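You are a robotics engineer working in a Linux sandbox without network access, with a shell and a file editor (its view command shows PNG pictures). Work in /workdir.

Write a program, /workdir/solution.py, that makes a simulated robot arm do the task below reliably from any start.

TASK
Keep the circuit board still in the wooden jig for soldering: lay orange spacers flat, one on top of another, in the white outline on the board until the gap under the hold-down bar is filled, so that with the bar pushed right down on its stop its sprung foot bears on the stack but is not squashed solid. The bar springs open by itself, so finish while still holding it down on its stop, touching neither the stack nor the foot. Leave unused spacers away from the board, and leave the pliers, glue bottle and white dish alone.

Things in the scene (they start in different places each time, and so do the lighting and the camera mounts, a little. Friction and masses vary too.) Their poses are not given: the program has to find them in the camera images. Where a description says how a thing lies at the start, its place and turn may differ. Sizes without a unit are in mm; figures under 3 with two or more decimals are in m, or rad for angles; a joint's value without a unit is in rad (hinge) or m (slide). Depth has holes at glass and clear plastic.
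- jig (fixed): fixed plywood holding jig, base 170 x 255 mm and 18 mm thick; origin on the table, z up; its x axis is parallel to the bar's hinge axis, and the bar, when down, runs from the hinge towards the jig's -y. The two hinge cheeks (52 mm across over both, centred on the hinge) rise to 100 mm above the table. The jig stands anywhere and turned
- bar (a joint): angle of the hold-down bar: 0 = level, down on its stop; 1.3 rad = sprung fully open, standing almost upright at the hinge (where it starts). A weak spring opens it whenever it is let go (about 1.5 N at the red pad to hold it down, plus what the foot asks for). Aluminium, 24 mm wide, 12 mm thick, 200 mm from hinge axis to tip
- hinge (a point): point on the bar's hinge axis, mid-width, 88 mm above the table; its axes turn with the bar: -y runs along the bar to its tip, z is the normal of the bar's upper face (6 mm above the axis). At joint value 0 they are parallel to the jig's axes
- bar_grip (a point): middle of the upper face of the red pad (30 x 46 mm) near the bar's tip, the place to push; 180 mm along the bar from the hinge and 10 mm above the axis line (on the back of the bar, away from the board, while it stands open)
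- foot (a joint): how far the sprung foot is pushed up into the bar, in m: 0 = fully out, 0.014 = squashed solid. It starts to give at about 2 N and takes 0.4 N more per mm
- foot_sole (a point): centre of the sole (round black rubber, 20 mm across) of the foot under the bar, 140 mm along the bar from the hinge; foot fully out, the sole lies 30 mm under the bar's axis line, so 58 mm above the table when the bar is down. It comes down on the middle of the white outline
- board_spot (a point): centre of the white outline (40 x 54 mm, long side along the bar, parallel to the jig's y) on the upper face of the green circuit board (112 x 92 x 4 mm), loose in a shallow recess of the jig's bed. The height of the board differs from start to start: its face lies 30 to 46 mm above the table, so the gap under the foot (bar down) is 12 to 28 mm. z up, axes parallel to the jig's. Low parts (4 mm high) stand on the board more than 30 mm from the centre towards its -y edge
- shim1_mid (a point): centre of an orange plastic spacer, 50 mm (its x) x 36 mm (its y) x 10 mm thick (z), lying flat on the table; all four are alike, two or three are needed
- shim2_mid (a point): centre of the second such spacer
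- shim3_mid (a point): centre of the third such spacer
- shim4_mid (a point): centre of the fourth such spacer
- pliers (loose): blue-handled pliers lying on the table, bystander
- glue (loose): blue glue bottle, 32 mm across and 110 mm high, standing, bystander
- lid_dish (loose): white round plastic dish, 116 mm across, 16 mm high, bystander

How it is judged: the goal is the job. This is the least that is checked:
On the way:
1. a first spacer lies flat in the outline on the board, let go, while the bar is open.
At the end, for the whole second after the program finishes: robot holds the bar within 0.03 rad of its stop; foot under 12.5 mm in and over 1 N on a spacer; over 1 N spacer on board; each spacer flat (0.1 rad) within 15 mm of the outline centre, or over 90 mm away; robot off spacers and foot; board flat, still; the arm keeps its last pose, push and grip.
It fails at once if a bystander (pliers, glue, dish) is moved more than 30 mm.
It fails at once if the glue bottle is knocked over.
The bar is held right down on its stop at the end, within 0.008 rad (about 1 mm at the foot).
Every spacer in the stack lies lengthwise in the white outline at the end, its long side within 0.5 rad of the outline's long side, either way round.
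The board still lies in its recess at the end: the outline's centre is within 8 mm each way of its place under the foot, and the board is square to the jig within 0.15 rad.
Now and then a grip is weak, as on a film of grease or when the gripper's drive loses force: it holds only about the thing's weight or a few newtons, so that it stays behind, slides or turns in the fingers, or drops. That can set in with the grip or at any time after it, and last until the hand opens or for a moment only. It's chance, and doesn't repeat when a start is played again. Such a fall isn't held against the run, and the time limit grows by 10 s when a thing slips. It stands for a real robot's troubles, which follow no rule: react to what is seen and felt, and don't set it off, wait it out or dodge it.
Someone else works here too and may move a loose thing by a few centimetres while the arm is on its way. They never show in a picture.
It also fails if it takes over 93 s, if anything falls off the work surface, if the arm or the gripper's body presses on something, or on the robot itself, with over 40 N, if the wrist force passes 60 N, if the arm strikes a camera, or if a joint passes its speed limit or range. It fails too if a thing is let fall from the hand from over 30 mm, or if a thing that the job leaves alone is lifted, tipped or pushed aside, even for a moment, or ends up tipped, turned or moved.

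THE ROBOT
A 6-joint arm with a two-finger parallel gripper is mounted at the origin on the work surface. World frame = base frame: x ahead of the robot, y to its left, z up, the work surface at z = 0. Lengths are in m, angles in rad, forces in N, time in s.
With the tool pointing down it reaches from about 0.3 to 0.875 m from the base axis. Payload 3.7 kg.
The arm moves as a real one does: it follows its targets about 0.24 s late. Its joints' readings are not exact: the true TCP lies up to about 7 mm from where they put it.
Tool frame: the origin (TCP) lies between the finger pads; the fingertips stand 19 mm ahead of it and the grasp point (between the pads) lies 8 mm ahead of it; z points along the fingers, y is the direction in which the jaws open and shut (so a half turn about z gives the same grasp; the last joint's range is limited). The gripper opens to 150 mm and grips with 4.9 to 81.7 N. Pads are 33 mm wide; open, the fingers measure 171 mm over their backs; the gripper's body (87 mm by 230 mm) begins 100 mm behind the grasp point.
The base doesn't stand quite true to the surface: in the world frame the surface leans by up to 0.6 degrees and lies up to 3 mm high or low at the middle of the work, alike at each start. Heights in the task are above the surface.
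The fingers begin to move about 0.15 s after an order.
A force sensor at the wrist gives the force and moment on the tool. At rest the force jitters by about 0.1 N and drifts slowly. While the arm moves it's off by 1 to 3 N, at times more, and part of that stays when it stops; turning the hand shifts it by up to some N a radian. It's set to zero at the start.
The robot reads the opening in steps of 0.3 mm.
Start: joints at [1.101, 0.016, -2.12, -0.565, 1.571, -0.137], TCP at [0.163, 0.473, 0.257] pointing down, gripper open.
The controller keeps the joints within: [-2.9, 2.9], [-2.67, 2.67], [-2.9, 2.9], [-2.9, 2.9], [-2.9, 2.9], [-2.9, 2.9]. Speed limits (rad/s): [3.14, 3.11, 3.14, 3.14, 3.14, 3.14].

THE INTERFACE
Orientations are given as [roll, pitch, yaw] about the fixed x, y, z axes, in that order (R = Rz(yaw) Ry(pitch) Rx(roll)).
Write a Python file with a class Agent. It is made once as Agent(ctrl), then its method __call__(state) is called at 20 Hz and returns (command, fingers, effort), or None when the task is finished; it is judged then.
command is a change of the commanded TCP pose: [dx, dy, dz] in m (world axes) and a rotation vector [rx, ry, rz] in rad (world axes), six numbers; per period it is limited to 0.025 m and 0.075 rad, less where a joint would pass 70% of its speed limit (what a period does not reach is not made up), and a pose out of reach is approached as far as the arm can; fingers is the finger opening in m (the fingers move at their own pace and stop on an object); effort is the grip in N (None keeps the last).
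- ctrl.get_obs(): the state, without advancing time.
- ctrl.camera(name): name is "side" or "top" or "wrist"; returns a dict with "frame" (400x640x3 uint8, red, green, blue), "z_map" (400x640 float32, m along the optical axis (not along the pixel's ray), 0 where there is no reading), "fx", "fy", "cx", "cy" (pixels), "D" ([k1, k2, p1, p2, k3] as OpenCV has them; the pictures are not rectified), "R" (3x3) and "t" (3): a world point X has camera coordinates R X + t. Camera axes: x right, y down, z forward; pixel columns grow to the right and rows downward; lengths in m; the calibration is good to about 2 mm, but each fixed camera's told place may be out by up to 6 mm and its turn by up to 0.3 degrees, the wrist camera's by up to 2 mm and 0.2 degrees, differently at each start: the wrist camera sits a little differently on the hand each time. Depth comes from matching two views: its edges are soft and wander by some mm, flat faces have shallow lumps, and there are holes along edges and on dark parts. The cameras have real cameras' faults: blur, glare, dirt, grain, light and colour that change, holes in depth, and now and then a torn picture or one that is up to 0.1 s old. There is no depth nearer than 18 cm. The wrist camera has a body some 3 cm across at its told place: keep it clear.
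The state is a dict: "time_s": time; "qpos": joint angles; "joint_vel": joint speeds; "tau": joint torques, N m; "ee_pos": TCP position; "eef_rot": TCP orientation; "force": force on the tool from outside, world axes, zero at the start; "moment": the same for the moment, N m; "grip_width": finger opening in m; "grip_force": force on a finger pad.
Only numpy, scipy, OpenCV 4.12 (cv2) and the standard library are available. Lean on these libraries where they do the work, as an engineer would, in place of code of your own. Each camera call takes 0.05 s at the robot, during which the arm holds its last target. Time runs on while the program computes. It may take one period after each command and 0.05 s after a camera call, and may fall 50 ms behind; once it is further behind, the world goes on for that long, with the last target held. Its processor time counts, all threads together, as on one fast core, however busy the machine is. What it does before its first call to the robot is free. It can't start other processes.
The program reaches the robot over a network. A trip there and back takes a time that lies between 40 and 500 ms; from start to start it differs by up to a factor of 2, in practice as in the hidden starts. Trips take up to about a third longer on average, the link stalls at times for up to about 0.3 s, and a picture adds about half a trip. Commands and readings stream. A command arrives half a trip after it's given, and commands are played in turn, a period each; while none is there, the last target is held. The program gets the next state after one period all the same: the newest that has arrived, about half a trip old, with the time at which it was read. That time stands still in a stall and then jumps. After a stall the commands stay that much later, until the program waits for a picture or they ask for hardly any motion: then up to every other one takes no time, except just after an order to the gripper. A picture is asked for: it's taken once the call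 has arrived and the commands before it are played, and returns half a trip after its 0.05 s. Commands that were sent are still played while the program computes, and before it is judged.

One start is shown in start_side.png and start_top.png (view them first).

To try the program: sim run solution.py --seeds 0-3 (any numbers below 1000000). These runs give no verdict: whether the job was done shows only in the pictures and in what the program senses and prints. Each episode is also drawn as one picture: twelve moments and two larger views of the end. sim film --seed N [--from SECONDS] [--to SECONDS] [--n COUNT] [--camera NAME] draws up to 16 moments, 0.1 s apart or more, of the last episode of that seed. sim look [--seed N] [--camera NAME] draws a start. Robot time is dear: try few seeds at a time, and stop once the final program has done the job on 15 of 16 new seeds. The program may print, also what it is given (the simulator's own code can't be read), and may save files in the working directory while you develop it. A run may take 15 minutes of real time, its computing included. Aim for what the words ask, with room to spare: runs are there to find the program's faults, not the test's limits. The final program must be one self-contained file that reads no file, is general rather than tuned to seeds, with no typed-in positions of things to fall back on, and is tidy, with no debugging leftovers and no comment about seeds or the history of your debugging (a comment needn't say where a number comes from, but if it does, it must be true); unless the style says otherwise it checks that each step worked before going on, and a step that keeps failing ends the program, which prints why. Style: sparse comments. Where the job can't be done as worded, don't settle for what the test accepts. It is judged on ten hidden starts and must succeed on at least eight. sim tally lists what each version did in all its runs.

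View /workdir/start_side.png

View /workdir/start_top.png

```bash
cd /workdir; ls -la; sim --help; sim run --help; sim film --help; sim look --help; nproc; python3 -c "import sys,scipy,numpy;print(sys.version,scipy.__version__,numpy.__version__)"; python3 -c "import matplotlib"
```

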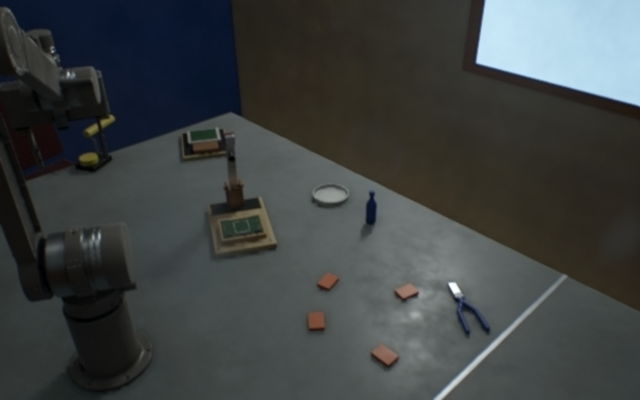

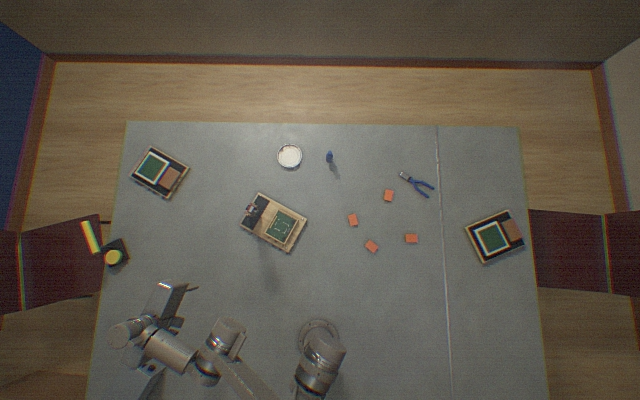

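```text
total 652
drwxr-xr-x  3 agent agent   4096 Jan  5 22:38 .
drwxr-xr-x 23 root  root    4096 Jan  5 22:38 ..
drwxr-xr-x  2 agent agent   4096 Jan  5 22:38 pics
-rw-r--r--  1 agent agent 240707 Jan  1  1970 start_side.png
-rw-r--r--  1 agent agent 410397 Jan  1  1970 start_top.png
usage: sim [-h] {run,look,film,tally} ...

positional arguments:
  {run,look,film,tally}

options:
  -h, --help            show this help message and exit
usage: sim run [-h] [--seeds SEEDS] [--film] program

positional arguments:
  program

options:
  -h, --help     show this help message and exit
  --seeds SEEDS
  --film
usage: sim film [-h] [--seed SEED] [--from START] [--to STOP] [--n N]
                [--camera CAMERA]

options:
  -h, --help       show this help message and exit
  --seed SEED
  --from START
  --to STOP
  --n N
  --camera CAMERA
usage: sim look [-h] [--seed SEED] [--camera CAMERA]

options:
  -h, --help       show this help message and exit
  --seed SEED
  --camera CAMERA
4
3.13.15 (main, Aug  5 2026, 12:25:43) [GCC 15.3.0] 1.16.1 2.3.5
Traceback (most recent call last):
  File "<string>", line 1, in <module>
    import matplotlib
ModuleNotFoundError: No module named 'matplotlib'
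```

```bash
cd /workdir; for s in 1 2 3 4 5 6; do sim look --seed $s --camera top; done; sim look --seed 1 --camera wrist; ls pics; sim tally
```

```text
picture: /workdir/pics/look_1.png
picture: /workdir/pics/look_2.png
picture: /workdir/pics/look_3.png
picture: /workdir/pics/look_4.png
picture: /workdir/pics/look_5.png
picture: /workdir/pics/look_6.png
picture: /workdir/pics/look_7.png
look_1.png
look_2.png
look_3.png
look_4.png
look_5.png
look_6.png
look_7.png
no runs yet
```

```bash
cd /workdir; python3 -c "
import cv2,numpy as np
im=[cv2.imread(f'pics/look_{i}.png') for i in range(1,8)]
print([i.shape for i in im])
cv2.imwrite('pics/m.png',np.vstack([np.hstack(im[i:i+2]) for i in (0,2,4)]))"
```

View /workdir/pics/m.png

View /workdir/pics/look_7.png

```text
[(400, 640, 3), (400, 640, 3), (400, 640, 3), (400, 640, 3), (400, 640, 3), (400, 640, 3), (400, 640, 3)]
```

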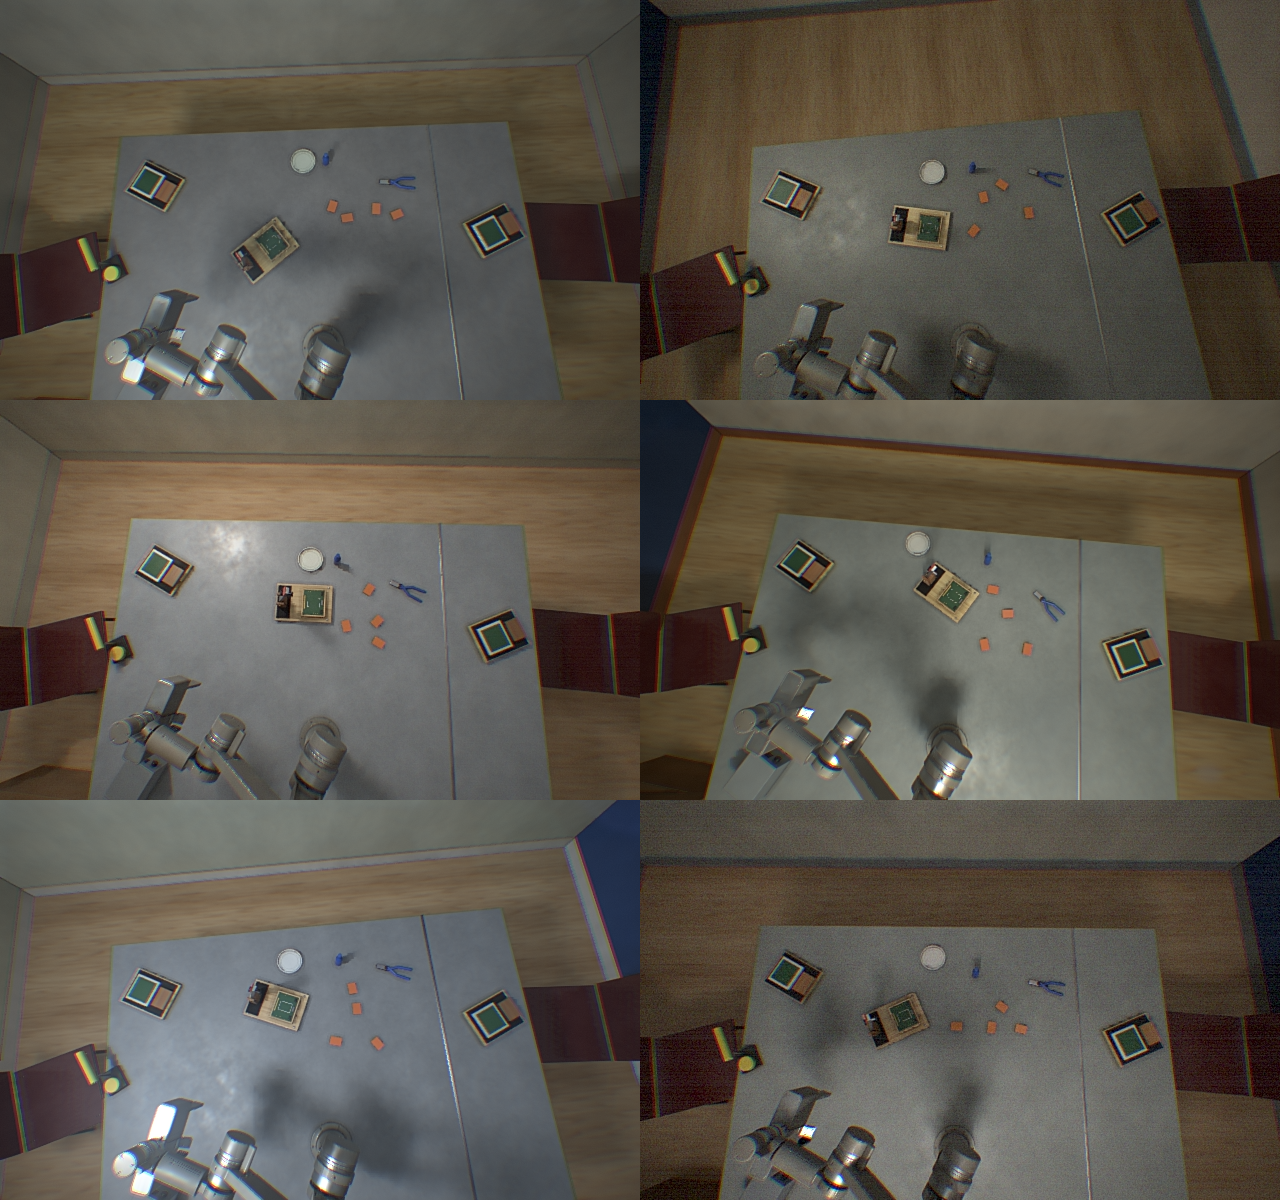

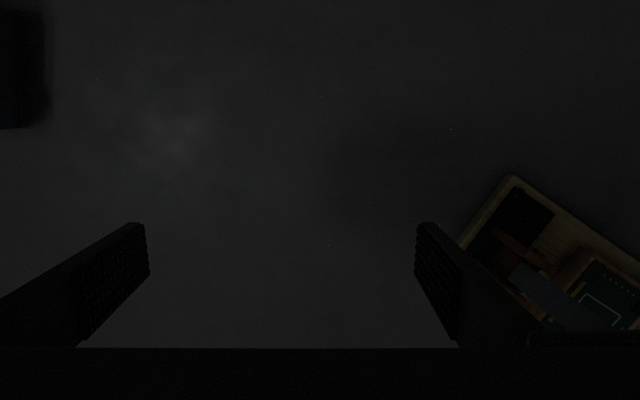

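```bash
cd /workdir; mkdir -p d; cat > probe.py <<'E'
import numpy as np, pickle, time
from scipy.spatial.transform import Rotation as Rot
np.set_printoptions(precision=4,suppress=True)
class Agent:
    def __init__(s,c): s.c=c; s.g=s.run()
    def __call__(s,st):
        s.st=st
        return next(s.g,None)
    def run(s):
        print(s.st)
        o={}
        for n in ('top','side','wrist'):
            c=s.c.camera(n); o[n]=c
            print(n,{k:v for k,v in c.items() if k not in('frame','z_map')}, -c['R'].T@c['t'], s.c.get_obs()['time_s'])
        R=Rot.from_euler('xyz',s.st['eef_rot']).as_matrix()
        print('R',R,'cam in tool',R.T@(-c['R'].T@c['t']-s.st['ee_pos']),R.T@c['R'].T)
        pickle.dump(o,open('d/p_%d.pkl'%(time.time()*1000%1e7),'wb'))
        for i in range(30):
            yield [0,0,0.01 if i<10 else 0,0,0,0],0.15 if i<5 else 0.0,20
            print(i,s.st['time_s'],s.st['ee_pos'],s.st['force'],s.st['grip_width'])
E
sim run probe.py --seeds 1
```

```text
seed 1: ran (3.19 s)
  peaks (forces smoothed over 0.04 s; joint_speed as a share of its limit): {'wrist_N': 1.1, 'joint_speed': 0.2}
  printed:
    {'time_s': 0.0, 'qpos': array([ 1.1012,  0.0162, -2.1196, -0.5643,  1.5708, -0.1368]), 'joint_vel': array([-0.0007, -0.0016, -0.0026,  0.0012,  0.0042,  0.0031]), 'tau': array([ -0.0125, -20.9029,  18.3542,  -4.8193,   0.0358,   0.0497]), 'ee_pos': array([0.1632, 0.4724, 0.2573]), 'eef_rot': array([-3.1415,  0.0007,  1.238 ]), 'force': array([0., 0., 0.]), 'moment': array([0.0047, 0.0031, 0.0018]), 'grip_force': 0.0, 'grip_width': 0.149894}
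    top {'fx': 289.15000000000003, 'fy': 289.15000000000003, 'cx': 321.6277777777778, 'cy': 196.1, 'D': array([0., 0., 0., 0., 0.]), 'R': array([[-0.0401, -0.9991, -0.0097],
           [-0.9765,  0.0413, -0.2117],
           [ 0.2119,  0.001 , -0.9773]]), 't': array([0.0145, 0.6187, 1.2036])} [ 0.3496 -0.0122  1.3074] 0.0917
    side {'fx': 536.05, 'fy': 536.05, 'cx': 319.5, 'cy': 199.5, 'D': array([0., 0., 0., 0., 0.]), 'R': array([[ 0.7312, -0.6816, -0.0258],
           [-0.3707, -0.3653, -0.8539],
           [ 0.5726,  0.634 , -0.5198]]), 't': array([-0.4435,  0.3573,  1.1557])} [-0.205  -0.9045  0.8944] 0.2167
    wrist {'fx': 390.76, 'fy': 390.24, 'cx': 317.52, 'cy': 200.43, 'D': array([-0.0522,  0.0589,  0.0002,  0.0008, -0.0194]), 'R': array([[ 0.9447, -0.3279, -0.0004],
           [-0.3179, -0.9163,  0.2436],
           [-0.0803, -0.23  , -0.9699]]), 't': array([-0.0194,  0.4529,  0.5723])} [0.2083 0.5403 0.4447] 0.3333
    R [[ 0.3267  0.9451 -0.0004]
     [ 0.9451 -0.3267 -0.0007]
     [-0.0007 -0.0001 -1.    ]] cam in tool [ 0.0787  0.0204 -0.1875] [[-0.0013 -0.9701 -0.2429]
     [ 1.     -0.0012 -0.0006]
     [ 0.0003 -0.2429  0.9701]]
    0 0.3833 [0.1632 0.4724 0.2574] [ 0.0395  0.0862 -0.1247] 0.149894
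    1 0.4333 [0.1632 0.4724 0.2574] [-0.1229 -0.0578 -0.3124] 0.149894
    2 0.4833 [0.1632 0.4724 0.2578] [ 0.1837  0.3659 -0.3334] 0.149894
    3 0.5333 [0.163  0.472  0.2594] [-0.9675  0.8912 -0.6735] 0.149894
    4 0.5833 [0.1629 0.4719 0.2632] [ 0.2405  1.5497 -0.6674] 0.149894
    5 0.6333 [0.1631 0.4721 0.2693] [-0.5292  0.1367 -1.9341] 0.149894
    6 0.6833 [0.1633 0.4725 0.2769] [-0.0294  0.7225 -1.5861] 0.149894
    7 0.725 [0.1635 0.4729 0.2839] [-0.3145 -0.0652 -2.7312] 0.149894
    8 0.7833 [0.1637 0.4732 0.2944] [ 0.2361  0.1206 -1.3843] 0.149894
    9 0.8333 [0.1638 0.4734 0.3038] [-1.1811 -0.0526 -0.0413] 0.14512599999999998
    10 0.8833 [0.1638 0.4736 0.3133] [-0.585   0.0036 -0.1667] 0.137676
    11 0.925 [0.1639 0.4737 0.3214] [-1.0429  0.1003 -1.2014] 0.130822
    12 0.9833 [0.164  0.4739 0.3326] [ 0.6527 -0.3671  0.4175] 0.12068999999999999
    13 1.0333 [0.1642 0.4743 0.341 ] [-0.8016 -0.6679  2.2712] 0.112048
    14 1.0833 [0.1642 0.4744 0.3472] [-0.9133  0.3756  1.423 ] 0.10310799999999999
    15 1.1333 [0.1641 0.4741 0.3512] [-0.6344  0.2558  0.4165] 0.09416799999999999
    16 1.1833 [0.1639 0.4736 0.3533] [-0.5502  0.0393  0.2189] 0.08552599999999999
    17 1.2333 [0.1636 0.4731 0.3544] [-0.2029  0.1792  0.2196] 0.076586
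    18 1.2833 [0.1634 0.4728 0.3549] [0.1438 0.2764 0.1529] 0.067646
    19 1.325 [0.1633 0.4726 0.3552] [0.0188 0.3674 0.2169] 0.060494
    20 1.375 [0.1633 0.4725 0.3556] [0.165  0.3606 0.2264] 0.051553999999999996
    21 1.425 [0.1633 0.4725 0.356 ] [ 0.5214  0.223  -0.0728] 0.042614
    22 1.4667 [0.1633 0.4725 0.3563] [ 0.2066  0.3647 -0.1261] 0.035164
    23 1.5333 [0.1633 0.4725 0.3566] [-0.1225  0.1585  0.1964] 0.023541999999999997
    24 1.5833 [0.1633 0.4725 0.3568] [-0.0517  0.1788 -0.0405] 0.014601999999999999
    25 1.625 [0.1633 0.4725 0.357 ] [-0.0244  0.1997 -0.0219] 0.007449999999999999
    26 1.6833 [0.1633 0.4725 0.3571] [-0.0078  0.0254  0.0289] 0.0020859999999999997
    27 1.725 [0.1633 0.4725 0.3572] [-0.0671 -0.0236 -0.0379] 0.0008939999999999999
    28 1.775 [0.1633 0.4725 0.3572] [-0.0372  0.1634  0.0282] 0.000596
    29 1.8333 [0.1633 0.4725 0.3573] [ 0.0258 -0.0049  0.0365] 0.000596
seed 1 drawn, picture: /workdir/pics/film_1_1.png
1 run
```

View /workdir/pics/film_1_1.png

```bash
cd /workdir; ls d; cat > v.py <<'E'
import pickle,sys,cv2,numpy as np,glob
def cloud(c):
    h,w=c['z_map'].shape
    K=np.array([[c['fx'],0,c['cx']],[0,c['fy'],c['cy']],[0,0,1]])
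    uv=np.stack(np.meshgrid(np.arange(w),np.arange(h)),-1).reshape(-1,1,2).astype(np.float32)
    n=cv2.undistortPoints(uv,K,c['D']).reshape(h,w,2)
    P=np.dstack([n,np.ones((h,w))])*c['z_map'][...,None]
    X=(P-c['t'])@c['R']; X[c['z_map']<=0]=np.nan
    return X
def vis(c,hi=.06):
    Z=cloud(c)[...,2]
    z=cv2.applyColorMap(np.clip(np.nan_to_num((Z+.01)/(hi+.01))*255,0,255).astype(np.uint8),cv2.COLORMAP_TURBO); z[np.isnan(Z)]=0
    return np.hstack([c['frame'][...,::-1],z])
if __name__=='__main__':
    o=pickle.load(open(glob.glob('d/p_*')[0],'rb'))
    cv2.imwrite('pics/m.png',np.vstack([vis(c) for c in o.values()]))
E
python3 v.py
```

View /workdir/pics/m.png

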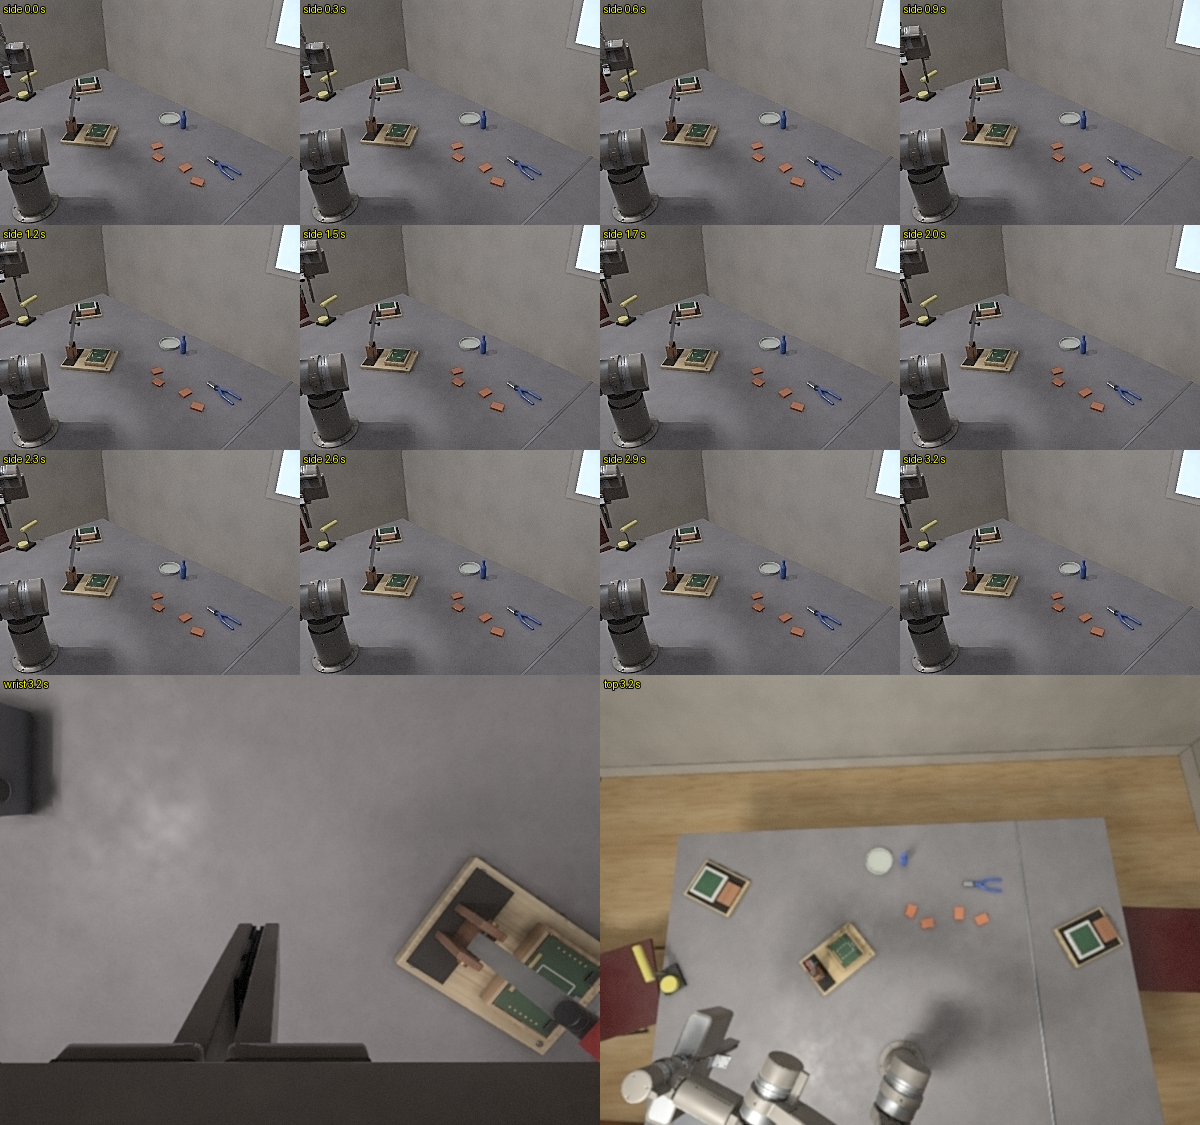

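```text
p_5960292.pkl
```

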